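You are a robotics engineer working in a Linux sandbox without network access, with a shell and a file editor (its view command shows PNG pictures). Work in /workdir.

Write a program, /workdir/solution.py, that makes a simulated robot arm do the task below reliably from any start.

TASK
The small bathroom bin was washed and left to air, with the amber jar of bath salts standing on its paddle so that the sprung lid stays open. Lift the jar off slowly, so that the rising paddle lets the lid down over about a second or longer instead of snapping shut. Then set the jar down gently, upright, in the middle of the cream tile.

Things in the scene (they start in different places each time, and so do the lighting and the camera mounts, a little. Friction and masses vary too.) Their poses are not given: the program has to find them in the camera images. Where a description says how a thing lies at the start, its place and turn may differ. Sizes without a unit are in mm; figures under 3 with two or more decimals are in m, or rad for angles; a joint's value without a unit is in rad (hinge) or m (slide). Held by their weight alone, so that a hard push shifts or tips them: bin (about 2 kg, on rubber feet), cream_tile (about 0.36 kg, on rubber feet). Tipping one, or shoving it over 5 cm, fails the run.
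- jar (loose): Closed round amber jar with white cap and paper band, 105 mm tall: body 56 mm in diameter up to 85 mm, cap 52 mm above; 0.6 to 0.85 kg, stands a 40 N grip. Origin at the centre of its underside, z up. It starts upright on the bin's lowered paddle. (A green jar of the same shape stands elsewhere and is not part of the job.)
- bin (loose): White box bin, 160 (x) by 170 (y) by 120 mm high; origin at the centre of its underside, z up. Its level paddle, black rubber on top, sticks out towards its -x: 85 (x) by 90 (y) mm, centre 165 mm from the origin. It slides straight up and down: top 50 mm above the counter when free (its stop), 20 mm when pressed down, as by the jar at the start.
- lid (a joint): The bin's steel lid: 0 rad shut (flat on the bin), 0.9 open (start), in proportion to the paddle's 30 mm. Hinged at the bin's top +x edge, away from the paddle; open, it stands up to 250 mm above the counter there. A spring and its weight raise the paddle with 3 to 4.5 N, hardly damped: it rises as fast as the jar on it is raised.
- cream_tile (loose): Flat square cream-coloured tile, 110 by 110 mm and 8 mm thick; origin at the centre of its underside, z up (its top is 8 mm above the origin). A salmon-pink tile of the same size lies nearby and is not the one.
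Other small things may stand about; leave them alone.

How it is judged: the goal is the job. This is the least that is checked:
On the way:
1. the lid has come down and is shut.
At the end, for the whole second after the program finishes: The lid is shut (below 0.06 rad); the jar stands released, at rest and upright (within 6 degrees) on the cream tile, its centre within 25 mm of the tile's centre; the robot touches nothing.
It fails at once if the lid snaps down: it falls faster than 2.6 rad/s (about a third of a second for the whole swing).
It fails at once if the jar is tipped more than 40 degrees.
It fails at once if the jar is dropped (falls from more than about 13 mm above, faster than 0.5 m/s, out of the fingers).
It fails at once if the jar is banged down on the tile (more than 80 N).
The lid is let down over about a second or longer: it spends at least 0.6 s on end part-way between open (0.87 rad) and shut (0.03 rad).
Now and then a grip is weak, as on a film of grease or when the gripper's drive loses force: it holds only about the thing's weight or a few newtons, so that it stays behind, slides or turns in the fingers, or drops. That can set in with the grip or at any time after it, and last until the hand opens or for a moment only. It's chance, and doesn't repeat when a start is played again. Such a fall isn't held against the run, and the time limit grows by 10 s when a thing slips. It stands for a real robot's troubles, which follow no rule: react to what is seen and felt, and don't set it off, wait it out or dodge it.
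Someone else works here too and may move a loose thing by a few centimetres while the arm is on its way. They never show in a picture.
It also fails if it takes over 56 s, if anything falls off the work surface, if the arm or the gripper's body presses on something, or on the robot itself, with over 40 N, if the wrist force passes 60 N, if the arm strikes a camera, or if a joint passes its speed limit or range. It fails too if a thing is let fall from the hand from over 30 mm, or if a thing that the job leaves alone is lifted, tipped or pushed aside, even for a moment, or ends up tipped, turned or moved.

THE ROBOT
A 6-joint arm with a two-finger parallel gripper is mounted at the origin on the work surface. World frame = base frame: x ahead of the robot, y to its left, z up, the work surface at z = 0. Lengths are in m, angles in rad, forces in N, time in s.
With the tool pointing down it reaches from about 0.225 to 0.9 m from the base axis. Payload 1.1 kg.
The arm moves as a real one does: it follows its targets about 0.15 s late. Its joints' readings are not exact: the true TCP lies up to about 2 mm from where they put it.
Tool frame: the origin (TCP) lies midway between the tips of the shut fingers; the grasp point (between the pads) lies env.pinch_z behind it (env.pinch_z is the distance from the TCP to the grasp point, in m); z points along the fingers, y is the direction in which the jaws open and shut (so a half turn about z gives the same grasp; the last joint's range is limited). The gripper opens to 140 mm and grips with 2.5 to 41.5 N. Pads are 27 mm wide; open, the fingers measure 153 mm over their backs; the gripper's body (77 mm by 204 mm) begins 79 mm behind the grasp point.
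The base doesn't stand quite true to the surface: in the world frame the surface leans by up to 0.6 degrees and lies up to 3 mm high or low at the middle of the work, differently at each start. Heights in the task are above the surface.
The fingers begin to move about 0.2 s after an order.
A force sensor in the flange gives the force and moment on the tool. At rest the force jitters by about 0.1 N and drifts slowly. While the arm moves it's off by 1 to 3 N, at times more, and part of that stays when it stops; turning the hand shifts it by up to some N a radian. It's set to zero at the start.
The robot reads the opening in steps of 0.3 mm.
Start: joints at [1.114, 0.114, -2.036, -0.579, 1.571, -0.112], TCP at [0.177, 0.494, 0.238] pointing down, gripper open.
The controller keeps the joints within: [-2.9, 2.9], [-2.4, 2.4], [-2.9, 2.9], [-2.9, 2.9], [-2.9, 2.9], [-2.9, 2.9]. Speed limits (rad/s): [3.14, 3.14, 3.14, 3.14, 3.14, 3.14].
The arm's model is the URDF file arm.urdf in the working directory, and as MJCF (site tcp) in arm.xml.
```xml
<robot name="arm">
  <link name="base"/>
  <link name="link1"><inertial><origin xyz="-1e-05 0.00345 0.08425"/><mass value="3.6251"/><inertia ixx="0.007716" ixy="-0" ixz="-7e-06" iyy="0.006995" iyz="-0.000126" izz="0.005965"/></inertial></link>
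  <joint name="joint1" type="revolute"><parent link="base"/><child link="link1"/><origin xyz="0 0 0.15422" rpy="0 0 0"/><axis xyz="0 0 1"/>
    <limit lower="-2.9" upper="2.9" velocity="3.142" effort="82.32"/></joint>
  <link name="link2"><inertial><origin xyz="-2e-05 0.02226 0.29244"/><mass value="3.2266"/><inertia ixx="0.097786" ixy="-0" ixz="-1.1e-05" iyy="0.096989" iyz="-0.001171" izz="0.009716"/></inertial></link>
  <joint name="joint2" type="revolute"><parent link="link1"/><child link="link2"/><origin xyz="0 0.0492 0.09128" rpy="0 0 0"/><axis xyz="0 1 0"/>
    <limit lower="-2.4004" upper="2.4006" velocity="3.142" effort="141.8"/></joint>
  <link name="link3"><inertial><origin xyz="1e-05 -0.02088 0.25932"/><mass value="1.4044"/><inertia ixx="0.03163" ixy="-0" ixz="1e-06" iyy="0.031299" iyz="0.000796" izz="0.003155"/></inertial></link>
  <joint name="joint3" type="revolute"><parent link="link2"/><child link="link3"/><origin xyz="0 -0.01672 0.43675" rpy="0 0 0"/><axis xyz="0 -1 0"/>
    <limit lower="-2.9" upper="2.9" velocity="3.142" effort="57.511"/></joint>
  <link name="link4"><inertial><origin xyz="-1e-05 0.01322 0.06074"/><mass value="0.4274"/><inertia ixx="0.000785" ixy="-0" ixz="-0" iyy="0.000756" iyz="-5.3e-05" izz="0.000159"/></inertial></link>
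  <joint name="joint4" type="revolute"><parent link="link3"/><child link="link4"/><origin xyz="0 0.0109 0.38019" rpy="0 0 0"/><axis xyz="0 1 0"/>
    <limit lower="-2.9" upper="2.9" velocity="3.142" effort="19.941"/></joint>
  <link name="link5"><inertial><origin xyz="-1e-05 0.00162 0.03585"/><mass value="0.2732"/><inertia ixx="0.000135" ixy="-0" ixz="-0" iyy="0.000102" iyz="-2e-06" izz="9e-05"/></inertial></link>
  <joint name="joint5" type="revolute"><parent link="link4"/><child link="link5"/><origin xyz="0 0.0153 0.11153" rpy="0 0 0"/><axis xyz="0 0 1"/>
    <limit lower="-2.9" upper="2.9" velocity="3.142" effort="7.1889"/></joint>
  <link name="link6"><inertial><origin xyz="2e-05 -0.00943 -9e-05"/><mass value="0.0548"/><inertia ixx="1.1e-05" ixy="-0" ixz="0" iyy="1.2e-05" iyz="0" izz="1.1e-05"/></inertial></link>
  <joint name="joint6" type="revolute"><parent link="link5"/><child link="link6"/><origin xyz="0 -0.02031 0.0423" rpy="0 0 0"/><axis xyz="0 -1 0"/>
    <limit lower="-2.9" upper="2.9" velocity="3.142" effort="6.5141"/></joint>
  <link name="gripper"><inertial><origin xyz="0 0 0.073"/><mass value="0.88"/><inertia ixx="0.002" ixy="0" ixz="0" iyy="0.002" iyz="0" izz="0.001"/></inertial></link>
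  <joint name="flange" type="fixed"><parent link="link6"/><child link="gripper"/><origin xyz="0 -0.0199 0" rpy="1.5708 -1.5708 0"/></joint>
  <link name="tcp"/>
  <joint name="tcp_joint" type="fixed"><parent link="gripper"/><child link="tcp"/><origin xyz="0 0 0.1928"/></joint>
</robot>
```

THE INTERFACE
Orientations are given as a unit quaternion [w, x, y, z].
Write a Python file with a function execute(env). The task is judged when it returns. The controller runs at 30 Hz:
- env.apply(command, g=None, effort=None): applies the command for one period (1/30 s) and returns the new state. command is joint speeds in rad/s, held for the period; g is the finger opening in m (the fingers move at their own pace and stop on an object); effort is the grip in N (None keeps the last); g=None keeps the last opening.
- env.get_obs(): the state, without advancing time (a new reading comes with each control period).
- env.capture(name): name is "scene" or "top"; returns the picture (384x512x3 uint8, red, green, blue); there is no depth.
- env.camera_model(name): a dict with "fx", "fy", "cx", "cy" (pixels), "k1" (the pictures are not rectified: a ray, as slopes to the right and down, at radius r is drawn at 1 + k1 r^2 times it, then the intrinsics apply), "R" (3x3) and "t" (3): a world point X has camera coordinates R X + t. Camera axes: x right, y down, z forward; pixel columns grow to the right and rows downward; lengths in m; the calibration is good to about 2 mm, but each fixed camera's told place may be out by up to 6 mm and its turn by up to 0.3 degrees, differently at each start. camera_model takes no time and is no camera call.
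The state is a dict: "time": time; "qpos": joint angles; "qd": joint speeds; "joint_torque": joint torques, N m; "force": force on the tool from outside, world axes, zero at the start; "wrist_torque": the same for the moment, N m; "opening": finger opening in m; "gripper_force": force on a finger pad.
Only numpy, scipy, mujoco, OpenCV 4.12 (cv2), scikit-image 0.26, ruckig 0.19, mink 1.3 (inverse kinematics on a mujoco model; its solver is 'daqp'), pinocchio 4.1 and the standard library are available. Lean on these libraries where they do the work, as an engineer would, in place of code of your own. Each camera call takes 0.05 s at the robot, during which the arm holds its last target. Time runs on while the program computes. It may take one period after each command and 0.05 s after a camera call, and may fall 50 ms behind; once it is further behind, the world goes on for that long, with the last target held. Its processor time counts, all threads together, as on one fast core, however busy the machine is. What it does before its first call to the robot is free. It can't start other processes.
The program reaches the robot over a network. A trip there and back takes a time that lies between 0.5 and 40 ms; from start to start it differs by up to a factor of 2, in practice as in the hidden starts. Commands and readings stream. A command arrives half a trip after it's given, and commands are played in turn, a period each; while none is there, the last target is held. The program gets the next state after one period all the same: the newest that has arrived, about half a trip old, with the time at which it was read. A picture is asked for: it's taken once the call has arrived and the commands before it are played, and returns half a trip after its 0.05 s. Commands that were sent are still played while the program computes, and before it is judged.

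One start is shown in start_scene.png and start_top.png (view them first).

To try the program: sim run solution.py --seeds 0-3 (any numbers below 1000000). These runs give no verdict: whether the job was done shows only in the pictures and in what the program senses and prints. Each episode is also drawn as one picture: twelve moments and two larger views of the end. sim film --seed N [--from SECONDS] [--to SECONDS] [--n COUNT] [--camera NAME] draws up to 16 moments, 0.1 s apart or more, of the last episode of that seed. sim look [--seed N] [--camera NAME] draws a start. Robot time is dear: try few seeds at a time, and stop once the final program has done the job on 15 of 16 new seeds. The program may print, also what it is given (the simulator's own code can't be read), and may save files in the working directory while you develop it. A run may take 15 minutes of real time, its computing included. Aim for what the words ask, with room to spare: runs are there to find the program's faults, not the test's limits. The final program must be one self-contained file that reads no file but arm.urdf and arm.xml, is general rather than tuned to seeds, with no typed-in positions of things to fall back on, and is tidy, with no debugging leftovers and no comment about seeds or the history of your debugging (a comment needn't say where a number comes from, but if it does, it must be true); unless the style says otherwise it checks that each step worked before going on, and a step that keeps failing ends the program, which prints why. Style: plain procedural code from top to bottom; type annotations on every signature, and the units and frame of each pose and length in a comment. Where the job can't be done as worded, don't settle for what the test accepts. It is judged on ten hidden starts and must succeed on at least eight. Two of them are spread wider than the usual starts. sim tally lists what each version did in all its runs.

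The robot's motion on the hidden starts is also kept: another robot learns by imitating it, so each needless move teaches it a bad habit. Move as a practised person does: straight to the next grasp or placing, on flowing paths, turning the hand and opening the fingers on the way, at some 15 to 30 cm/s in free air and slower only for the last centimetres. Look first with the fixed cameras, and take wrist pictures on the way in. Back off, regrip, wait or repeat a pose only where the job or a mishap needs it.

View /workdir/start_scene.png

View /workdir/start_top.png

```bash
cd /workdir; ls -la; cat arm.xml; sim --help; sim run --help; sim look --help; nproc
```

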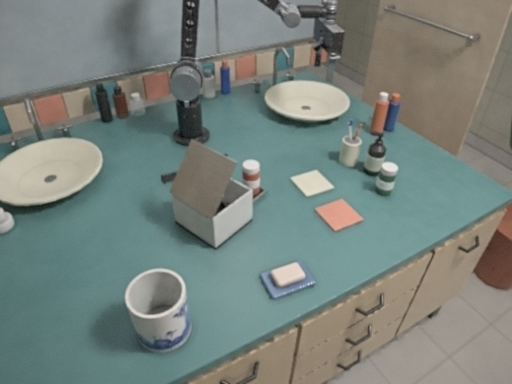

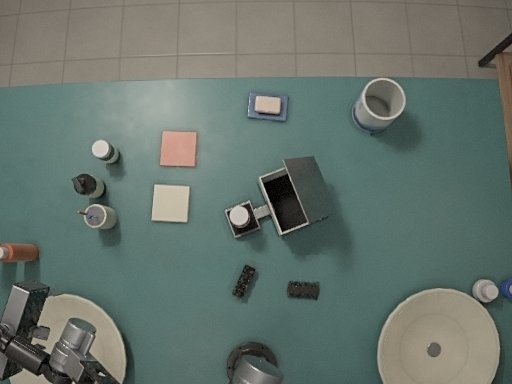

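```text
total 512
drwxr-xr-x  3 agent agent   4096 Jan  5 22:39 .
drwxr-xr-x 23 root  root    4096 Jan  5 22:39 ..
-rw-r--r--  1 agent agent   3032 Jan  1  1970 arm.urdf
-rw-r--r--  1 agent agent   2071 Jan  1  1970 arm.xml
drwxr-xr-x  2 agent agent   4096 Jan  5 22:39 pics
-rw-r--r--  1 agent agent 251856 Jan  1  1970 start_scene.png
-rw-r--r--  1 agent agent 248971 Jan  1  1970 start_top.png
<mujoco model="arm">
  <compiler angle="radian" eulerseq="XYZ"/>
  <worldbody>
    <body name="link1" pos="0 0 0.15422" euler="0 0 0">
      <joint name="joint1" axis="0 0 1" range="-2.9 2.9" armature="1.65"/>
      <inertial pos="-1e-05 0.00345 0.08425" mass="3.6251" fullinertia="0.007716 0.006995 0.005965 -0 -7e-06 -0.000126"/>
      <body name="link2" pos="0 0.0492 0.09128" euler="0 0 0">
        <joint name="joint2" axis="0 1 0" range="-2.4004 2.4006" armature="4.02"/>
        <inertial pos="-2e-05 0.02226 0.29244" mass="3.2266" fullinertia="0.097786 0.096989 0.009716 -0 -1.1e-05 -0.001171"/>
        <body name="link3" pos="0 -0.01672 0.43675" euler="0 0 0">
          <joint name="joint3" axis="0 -1 0" range="-2.9 2.9" armature="0.883"/>
          <inertial pos="1e-05 -0.02088 0.25932" mass="1.4044" fullinertia="0.03163 0.031299 0.003155 -0 1e-06 0.000796"/>
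          <body name="link4" pos="0 0.0109 0.38019" euler="0 0 0">
            <joint name="joint4" axis="0 1 0" range="-2.9 2.9" armature="0.167"/>
            <inertial pos="-1e-05 0.01322 0.06074" mass="0.4274" fullinertia="0.000785 0.000756 0.000159 -0 -0 -5.3e-05"/>
            <body name="link5" pos="0 0.0153 0.11153" euler="0 0 0">
              <joint name="joint5" axis="0 0 1" range="-2.9 2.9" armature="0.0232"/>
              <inertial pos="-1e-05 0.00162 0.03585" mass="0.2732" fullinertia="0.000135 0.000102 9e-05 -0 -0 -2e-06"/>
              <body name="link6" pos="0 -0.02031 0.0423" euler="0 0 0">
                <joint name="joint6" axis="0 -1 0" range="-2.9 2.9" armature="0.0136"/>
                <inertial pos="2e-05 -0.00943 -9e-05" mass="0.0548" fullinertia="1.1e-05 1.2e-05 1.1e-05 -0 0 0"/>
                <body name="gripper" pos="0 -0.0199 0" euler="1.5708 -1.5708 0">
                  <inertial pos="0 0 0.073" mass="0.88" diaginertia="0.002 0.002 0.001"/>
                  <site name="tcp" pos="0 0 0.1928"/>
                </body>
              </body>
            </body>
          </body>
        </body>
      </body>
    </body>
  </worldbody>
</mujoco>usage: sim [-h] {run,look,film,tally} ...

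positional arguments:
  {run,look,film,tally}

options:
  -h, --help            show this help message and exit
usage: sim run [-h] [--seeds SEEDS] [--film] program

positional arguments:
  program

options:
  -h, --help     show this help message and exit
  --seeds SEEDS
  --film
usage: sim look [-h] [--seed SEED] [--camera CAMERA]

options:
  -h, --help       show this help message and exit
  --seed SEED
  --camera CAMERA
4
```

```bash
cd /workdir; mkdir -p data; cat > grab.py <<'E'
import numpy as np, pickle, time
def execute(env):
    d={n:(env.capture(n),env.camera_model(n)) for n in ("top","scene")}
    d['obs']=env.get_obs(); d['top2']=env.capture('top')
    print(env.pinch_z, d['obs'], d['top'][1], d['scene'][1], [a for a in dir(env) if a[0]!='_'])
    pickle.dump(d,open('data/g_%d.pkl'%(abs(d['top'][1]['t'][0])*1e9),'wb'))
E
sim run grab.py --seeds 0-1; sim look --seed 2; sim look --seed 2 --camera top; ls pics data; sim tally
```

```text
seed 0: ran (1.46 s)
  peaks (forces smoothed over 0.04 s; joint_speed as a share of its limit): {'wrist_N': 0.02, 'joint_speed': 0.0}
  printed:
    0.0115 {'time': 0.1, 'qpos': array([ 1.11400046,  0.11380883, -2.03697963, -0.57775769,  1.57080362,
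           -0.11199936]), 'qd': array([-0.00123749, -0.00017114, -0.00104224, -0.00051679, -0.00253002,
           -0.00072843]), 'joint_torque': array([-2.09433780e-02, -1.47682975e+01,  1.02124591e+01, -2.14460765e+00,
            7.13263015e-03,  7.70457735e-03]), 'force': array([-0.02099992, -0.16293057,  0.0686086 ]), 'wrist_torque': array([ 0.00328877,  0.00735784, -0.00541423]), 'gripper_force': 0.0, 'opening': 0.139769} {'fx': 412.8257266680459, 'fy': 412.8257266680459, 'cx': 258.5552562243923, 'cy': 189.16614352562655, 'k1': -0.1296336100627634, 'R': array([[ 0.01098825, -0.99992522, -0.00536795],
           [-0.98944926, -0.01009725, -0.14452752],
           [ 0.14446251,  0.00689942, -0.98948622]]), 't': array([-0.03383954,  0.51381136,  1.18063849])} {'fx': 386.5165836909295, 'fy': 386.5165836909295, 'cx': 252.0079810113161, 'cy': 186.86173162751496, 'k1': -0.09355338568968431, 'R': array([[ 0.48184782,  0.87619081,  0.01059898],
           [ 0.54233385, -0.28870397, -0.78900191],
           [-0.68825626,  0.38592703, -0.61429931]]), 't': array([-0.21193387, -0.20505768,  1.57561719])} ['IKError', 'apply', 'camera_model', 'capture', 'get_obs', 'pinch_z']
seed 1: ran (1.45 s)
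  peaks (forces smoothed over 0.04 s; joint_speed as a share of its limit): {'wrist_N': 0.02, 'joint_speed': 0.0}
  printed:
    0.0115 {'time': 0.1, 'qpos': array([ 1.11400731,  0.11380765, -2.03698699, -0.5777572 ,  1.57080566,
           -0.11199911]), 'qd': array([-0.00016581,  0.00011182,  0.00137372,  0.00013654, -0.00133779,
            0.00060673]), 'joint_torque': array([-1.05074955e-01, -1.46286693e+01,  1.02597684e+01, -2.15544999e+00,
           -8.97460651e-03, -2.96957536e-03]), 'force': array([ 0.23451602, -0.04921291,  0.08295145]), 'wrist_torque': array([ 9.05399718e-04, -6.25160667e-05,  8.00476591e-03]), 'gripper_force': 0.0, 'opening': 0.139769} {'fx': 412.8257266680459, 'fy': 412.8257266680459, 'cx': 258.5552562243923, 'cy': 189.16614352562655, 'k1': -0.1296336100627634, 'R': array([[ 0.01442316, -0.99953834,  0.02674085],
           [-0.98989848, -0.01804622, -0.14062482],
           [ 0.14104247, -0.02444247, -0.98970177]]), 't': array([-0.0462403 ,  0.5157512 ,  1.16094979])} {'fx': 386.5165836909295, 'fy': 386.5165836909295, 'cx': 252.0079810113161, 'cy': 186.86173162751496, 'k1': -0.09355338568968431, 'R': array([[ 0.49487366,  0.86875115, -0.01927409],
           [ 0.5466366 , -0.32847384, -0.77025539],
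           [-0.6754913 ,  0.37064318, -0.63744422]]), 't': array([-0.22609928, -0.23596241,  1.55081702])} ['IKError', 'apply', 'camera_model', 'capture', 'get_obs', 'pinch_z']
2 run
picture: /workdir/pics/look_1.png
picture: /workdir/pics/look_2.png
data:
g_33839539.pkl
g_46240301.pkl

pics:
look_1.png
look_2.png
version 1, grab.py: 2 runs, on seeds 0-1; peak wrist force 0 N, highest fall 0 mm, largest shift of a thing to be left alone 0 mm
The program as it stands hasn't run.
```

```bash
cd /workdir; for s in 3 4 5 6 7 8 9 10 11 12 13; do sim look --seed $s; sim look --seed $s --camera top; done; ls pics; python3 -c "
import cv2
print(cv2.imread('pics/look_1.png').shape,cv2.imread('pics/look_2.png').shape)"; sim tally
```

View /workdir/pics/look_1.png

```text
picture: /workdir/pics/look_3.png
picture: /workdir/pics/look_4.png
picture: /workdir/pics/look_5.png
picture: /workdir/pics/look_6.png
picture: /workdir/pics/look_7.png
picture: /workdir/pics/look_8.png
picture: /workdir/pics/look_9.png
picture: /workdir/pics/look_10.png
picture: /workdir/pics/look_11.png
picture: /workdir/pics/look_12.png
picture: /workdir/pics/look_13.png
picture: /workdir/pics/look_14.png
picture: /workdir/pics/look_15.png
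picture: /workdir/pics/look_16.png
picture: /workdir/pics/look_17.png
picture: /workdir/pics/look_18.png
picture: /workdir/pics/look_19.png
picture: /workdir/pics/look_20.png
picture: /workdir/pics/look_21.png
picture: /workdir/pics/look_22.png
picture: /workdir/pics/look_23.png
picture: /workdir/pics/look_24.png
look_1.png
look_10.png
look_11.png
look_12.png
look_13.png
look_14.png
look_15.png
look_16.png
look_17.png
look_18.png
look_19.png
look_2.png
look_20.png
look_21.png
look_22.png
look_23.png
look_24.png
look_3.png
look_4.png
look_5.png
look_6.png
look_7.png
look_8.png
look_9.png
(384, 512, 3) (384, 512, 3)
version 1, grab.py: 2 runs, on seeds 0-1; peak wrist force 0 N, highest fall 0 mm, largest shift of a thing to be left alone 0 mm
The program as it stands hasn't run.
```

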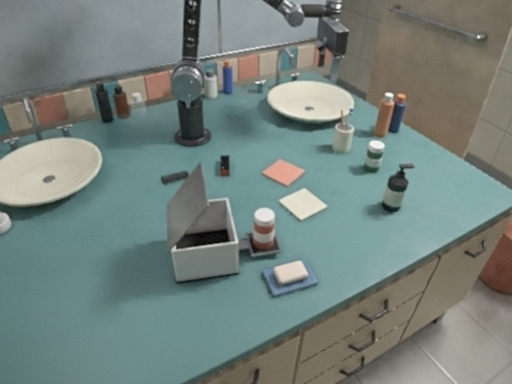

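```bash
cd /workdir; python3 -c "
import cv2,numpy as np
for k,n in((1,'scene'),(2,'top')):
    im=[cv2.imread(f'pics/look_{k+2*i}.png') for i in range(12)]
    cv2.imwrite(f'data/m_{n}.png',np.vstack([np.hstack(im[i*3:i*3+3]) for i in range(4)]))
"
```

View /workdir/data/m_top.png

View /workdir/data/m_scene.png

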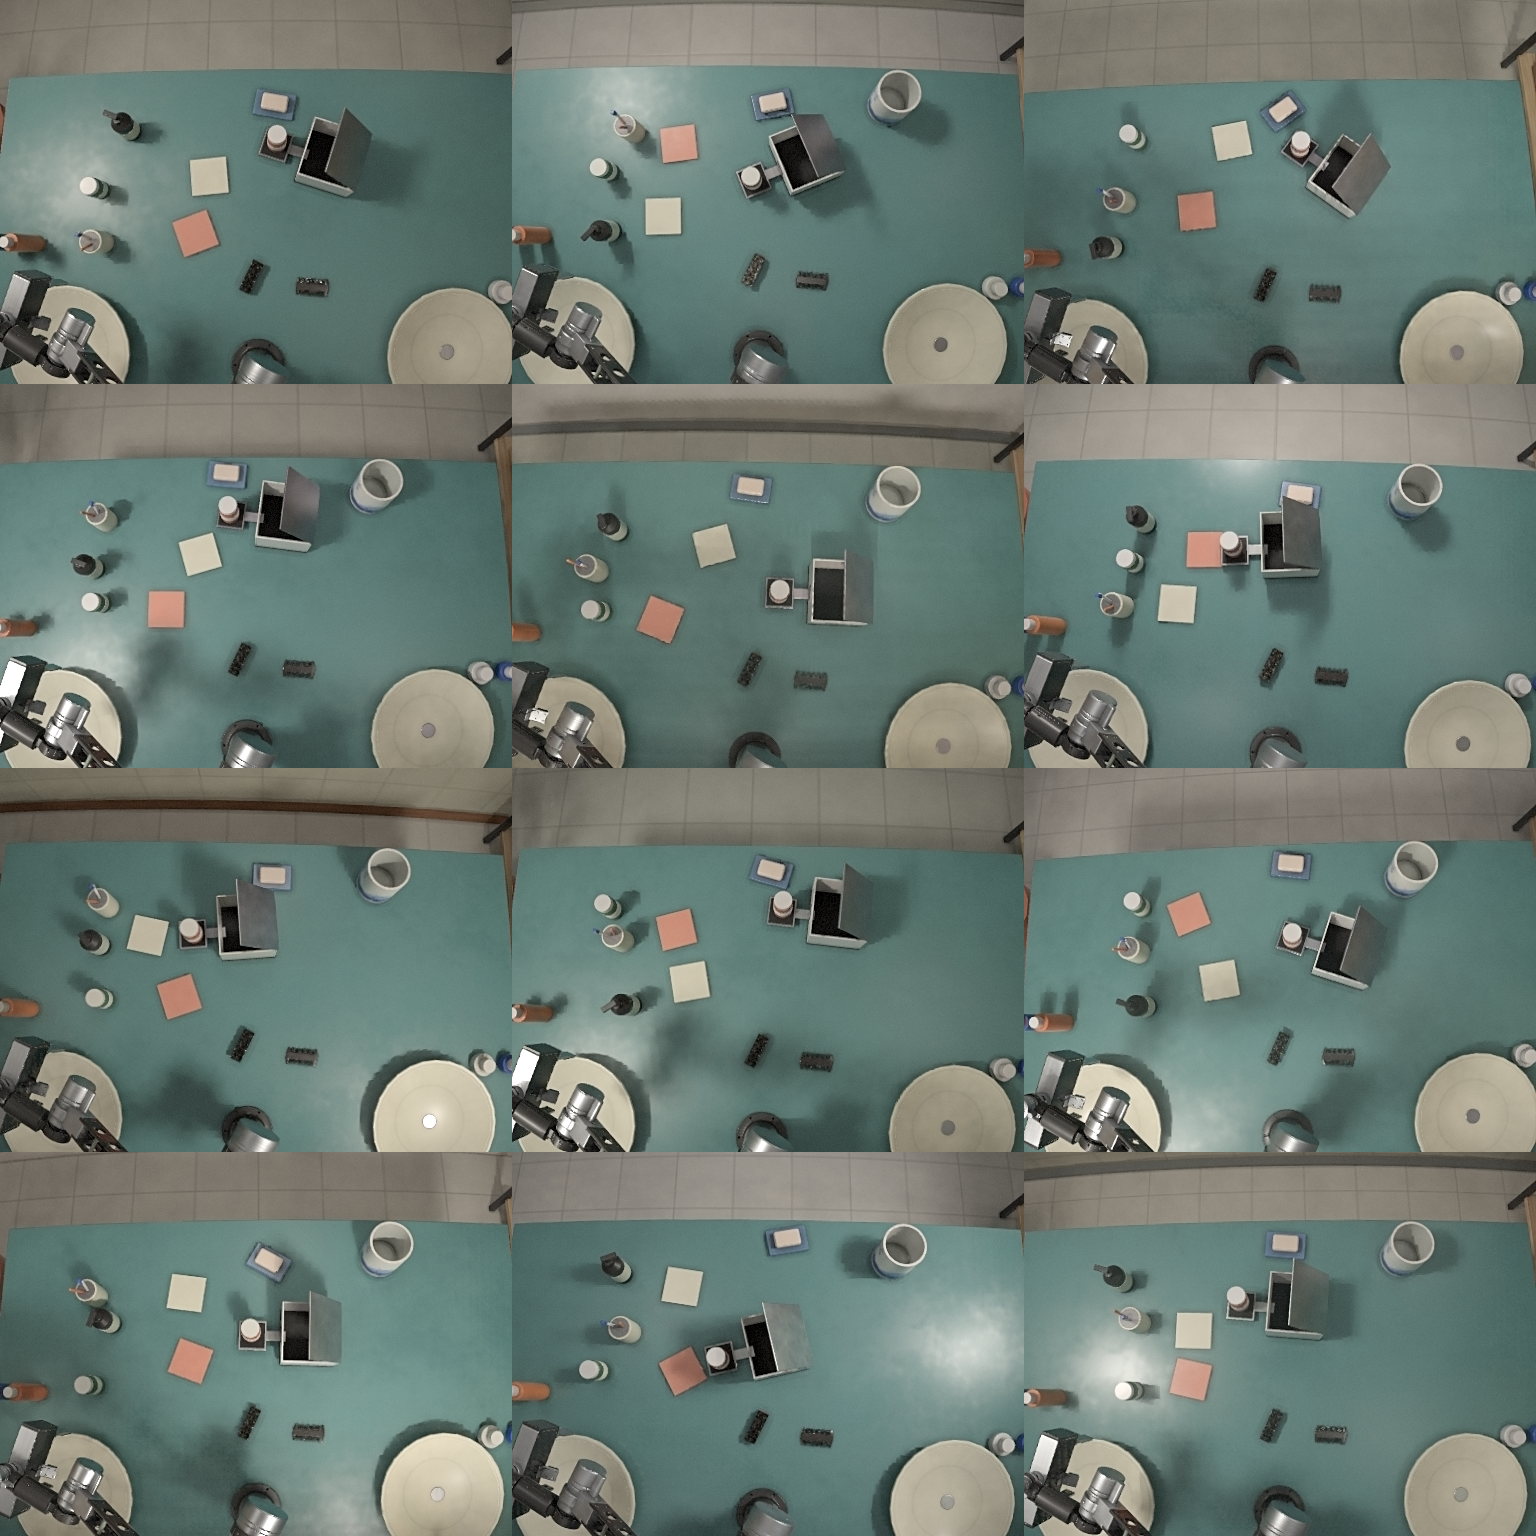

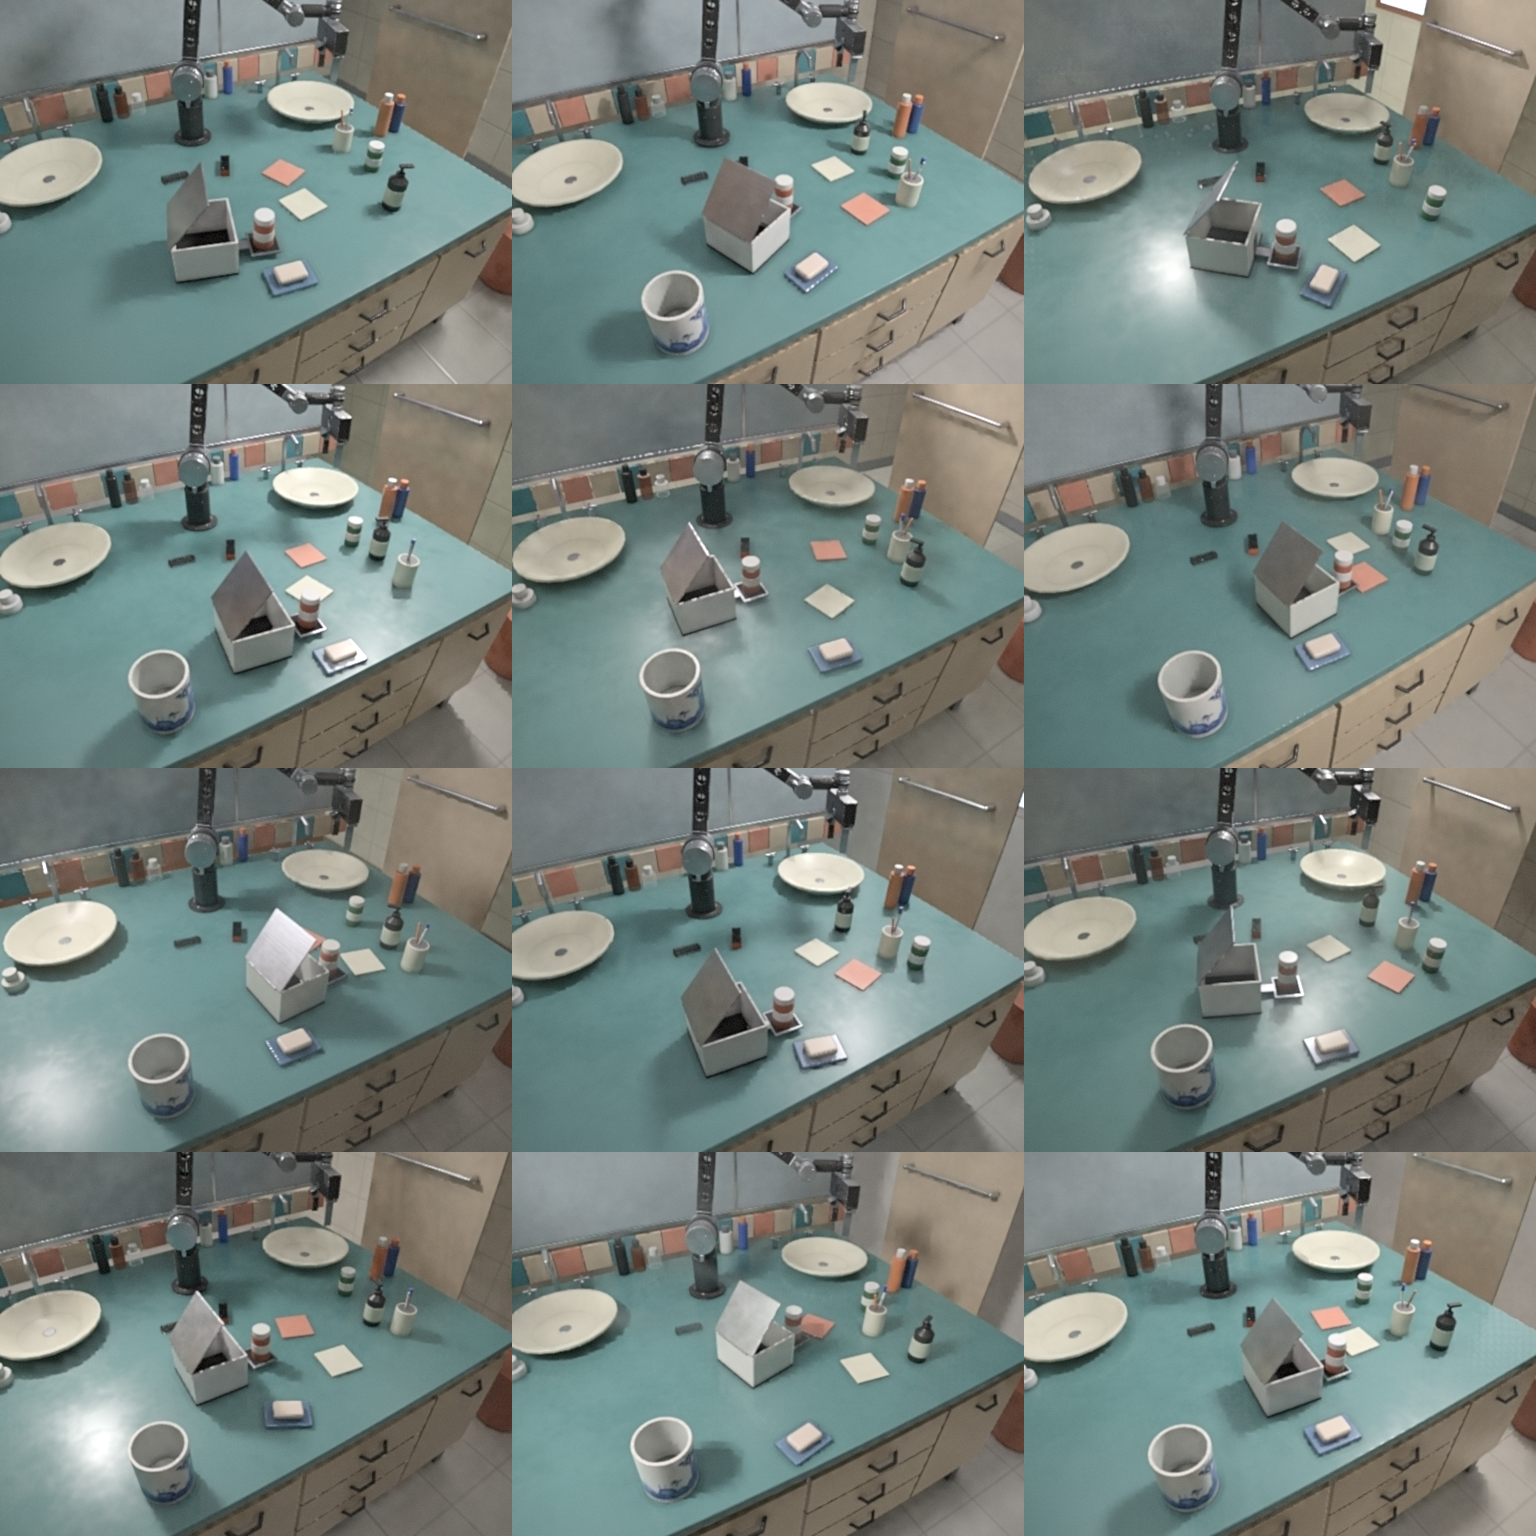

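```bash
cd /workdir; sed -i '/print/d' grab.py; sim run grab.py --seeds 2-13 | tail -2; cat > z.py <<'E'
import pickle,glob,cv2,numpy as np,os
def proj(c,X):
    p=X@c['R'].T+c['t']; s=p[...,:2]/p[...,2:]; s=s*(1+c['k1']*(s**2).sum(-1,keepdims=True))
    return s*[c['fx'],c['fy']]+[c['cx'],c['cy']]
o=[]
for f in sorted(glob.glob('data/g_*.pkl')):
    d=pickle.load(open(f,'rb')); im,c=d['top']
    print(f,-c['R'].T@c['t'],-d['scene'][1]['R'].T@d['scene'][1]['t'], np.std(im.astype(float)-d['top2']))
    x,y=np.meshgrid(np.arange(.78,.28,-.0013),np.arange(.35,-.3,-.0013),indexing='ij')
    uv=proj(c,np.stack([x,y,0*x+.12],-1)).astype('f4')
    o.append(cv2.remap(im,uv,None,cv2.INTER_CUBIC)[...,::-1])
o.append(o[0]*0)
cv2.imwrite('data/z.png',np.vstack([np.hstack(o[i*3:i*3+3]) for i in range(5)]))
a=cv2.imread('start_top.png')[140:260,200:350];b=cv2.imread('pics/look_1.png')[165:285,160:310]
c=cv2.imread('start_top.png')[264:384,0:150];d=cv2.imread('pics/look_1.png')[0:120,260:410]
cv2.imwrite('data/z2.png',cv2.resize(np.vstack([np.hstack([a,b]),np.hstack([c,d])]),None,fx=5,fy=5,interpolation=cv2.INTER_CUBIC))
E
python3 z.py
```

View /workdir/data/z.png

View /workdir/data/z2.png

```text
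  peaks (forces smoothed over 0.04 s; joint_speed as a share of its limit): {'wrist_N': 0.01, 'joint_speed': 0.0}
12 run
data/g_1128383.pkl [ 0.33300901 -0.04634397  1.22175864] [ 1.26872407 -0.45639763  0.80064859] 2.4186857267481447
data/g_16645576.pkl [ 0.34214847 -0.0416243   1.24497315] [ 1.31372187 -0.46676766  0.78025307] 2.208775271329288
data/g_19619392.pkl [ 0.33759129 -0.01030816  1.22735287] [ 1.30466312 -0.44305826  0.79627988] 2.2899573673104863
data/g_22279787.pkl [ 0.36041039 -0.0305782   1.23874205] [ 1.27427071 -0.45412944  0.80730341] 2.387668008480749
data/g_23700461.pkl [ 0.36136642 -0.03617889  1.24920802] [ 1.3153312  -0.45898769  0.79687009] 2.3459384937491703
data/g_24482634.pkl [ 0.31644492 -0.03999095  1.23045552] [ 1.26909816 -0.47699399  0.78488824] 2.2076757673959007
data/g_33839539.pkl [ 0.33820411 -0.03679465  1.24230375] [ 1.29775799 -0.48157972  0.80835594] 2.416630456730101
data/g_35039870.pkl [ 0.34142032 -0.04091398  1.25206417] [ 1.30993705 -0.46278037  0.80016214] 2.31640452321248
data/g_37853625.pkl [ 0.34169185 -0.01464929  1.25622441] [ 1.29980226 -0.43738487  0.79967976] 2.4541088268340636
data/g_41061231.pkl [ 0.3516273  -0.04498712  1.25181348] [ 1.27914991 -0.45336323  0.80770064] 2.3262581295899016
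data/g_46240301.pkl [ 0.34746504 -0.00853511  1.22275798] [ 1.28843967 -0.45588322  0.80245018] 2.269646372717605
data/g_48344333.pkl [ 0.34169902 -0.02737797  1.22333463] [ 1.30545882 -0.4505247   0.80931131] 2.3668734755177803
data/g_5113015.pkl [ 0.368698   -0.0227505   1.25158673] [ 1.27463164 -0.44691278  0.77992453] 2.288341275503881
data/g_7566389.pkl [ 0.343826   -0.02449795  1.2524636 ] [ 1.27633321 -0.45945021  0.8180143 ] 2.2815489534028255
```

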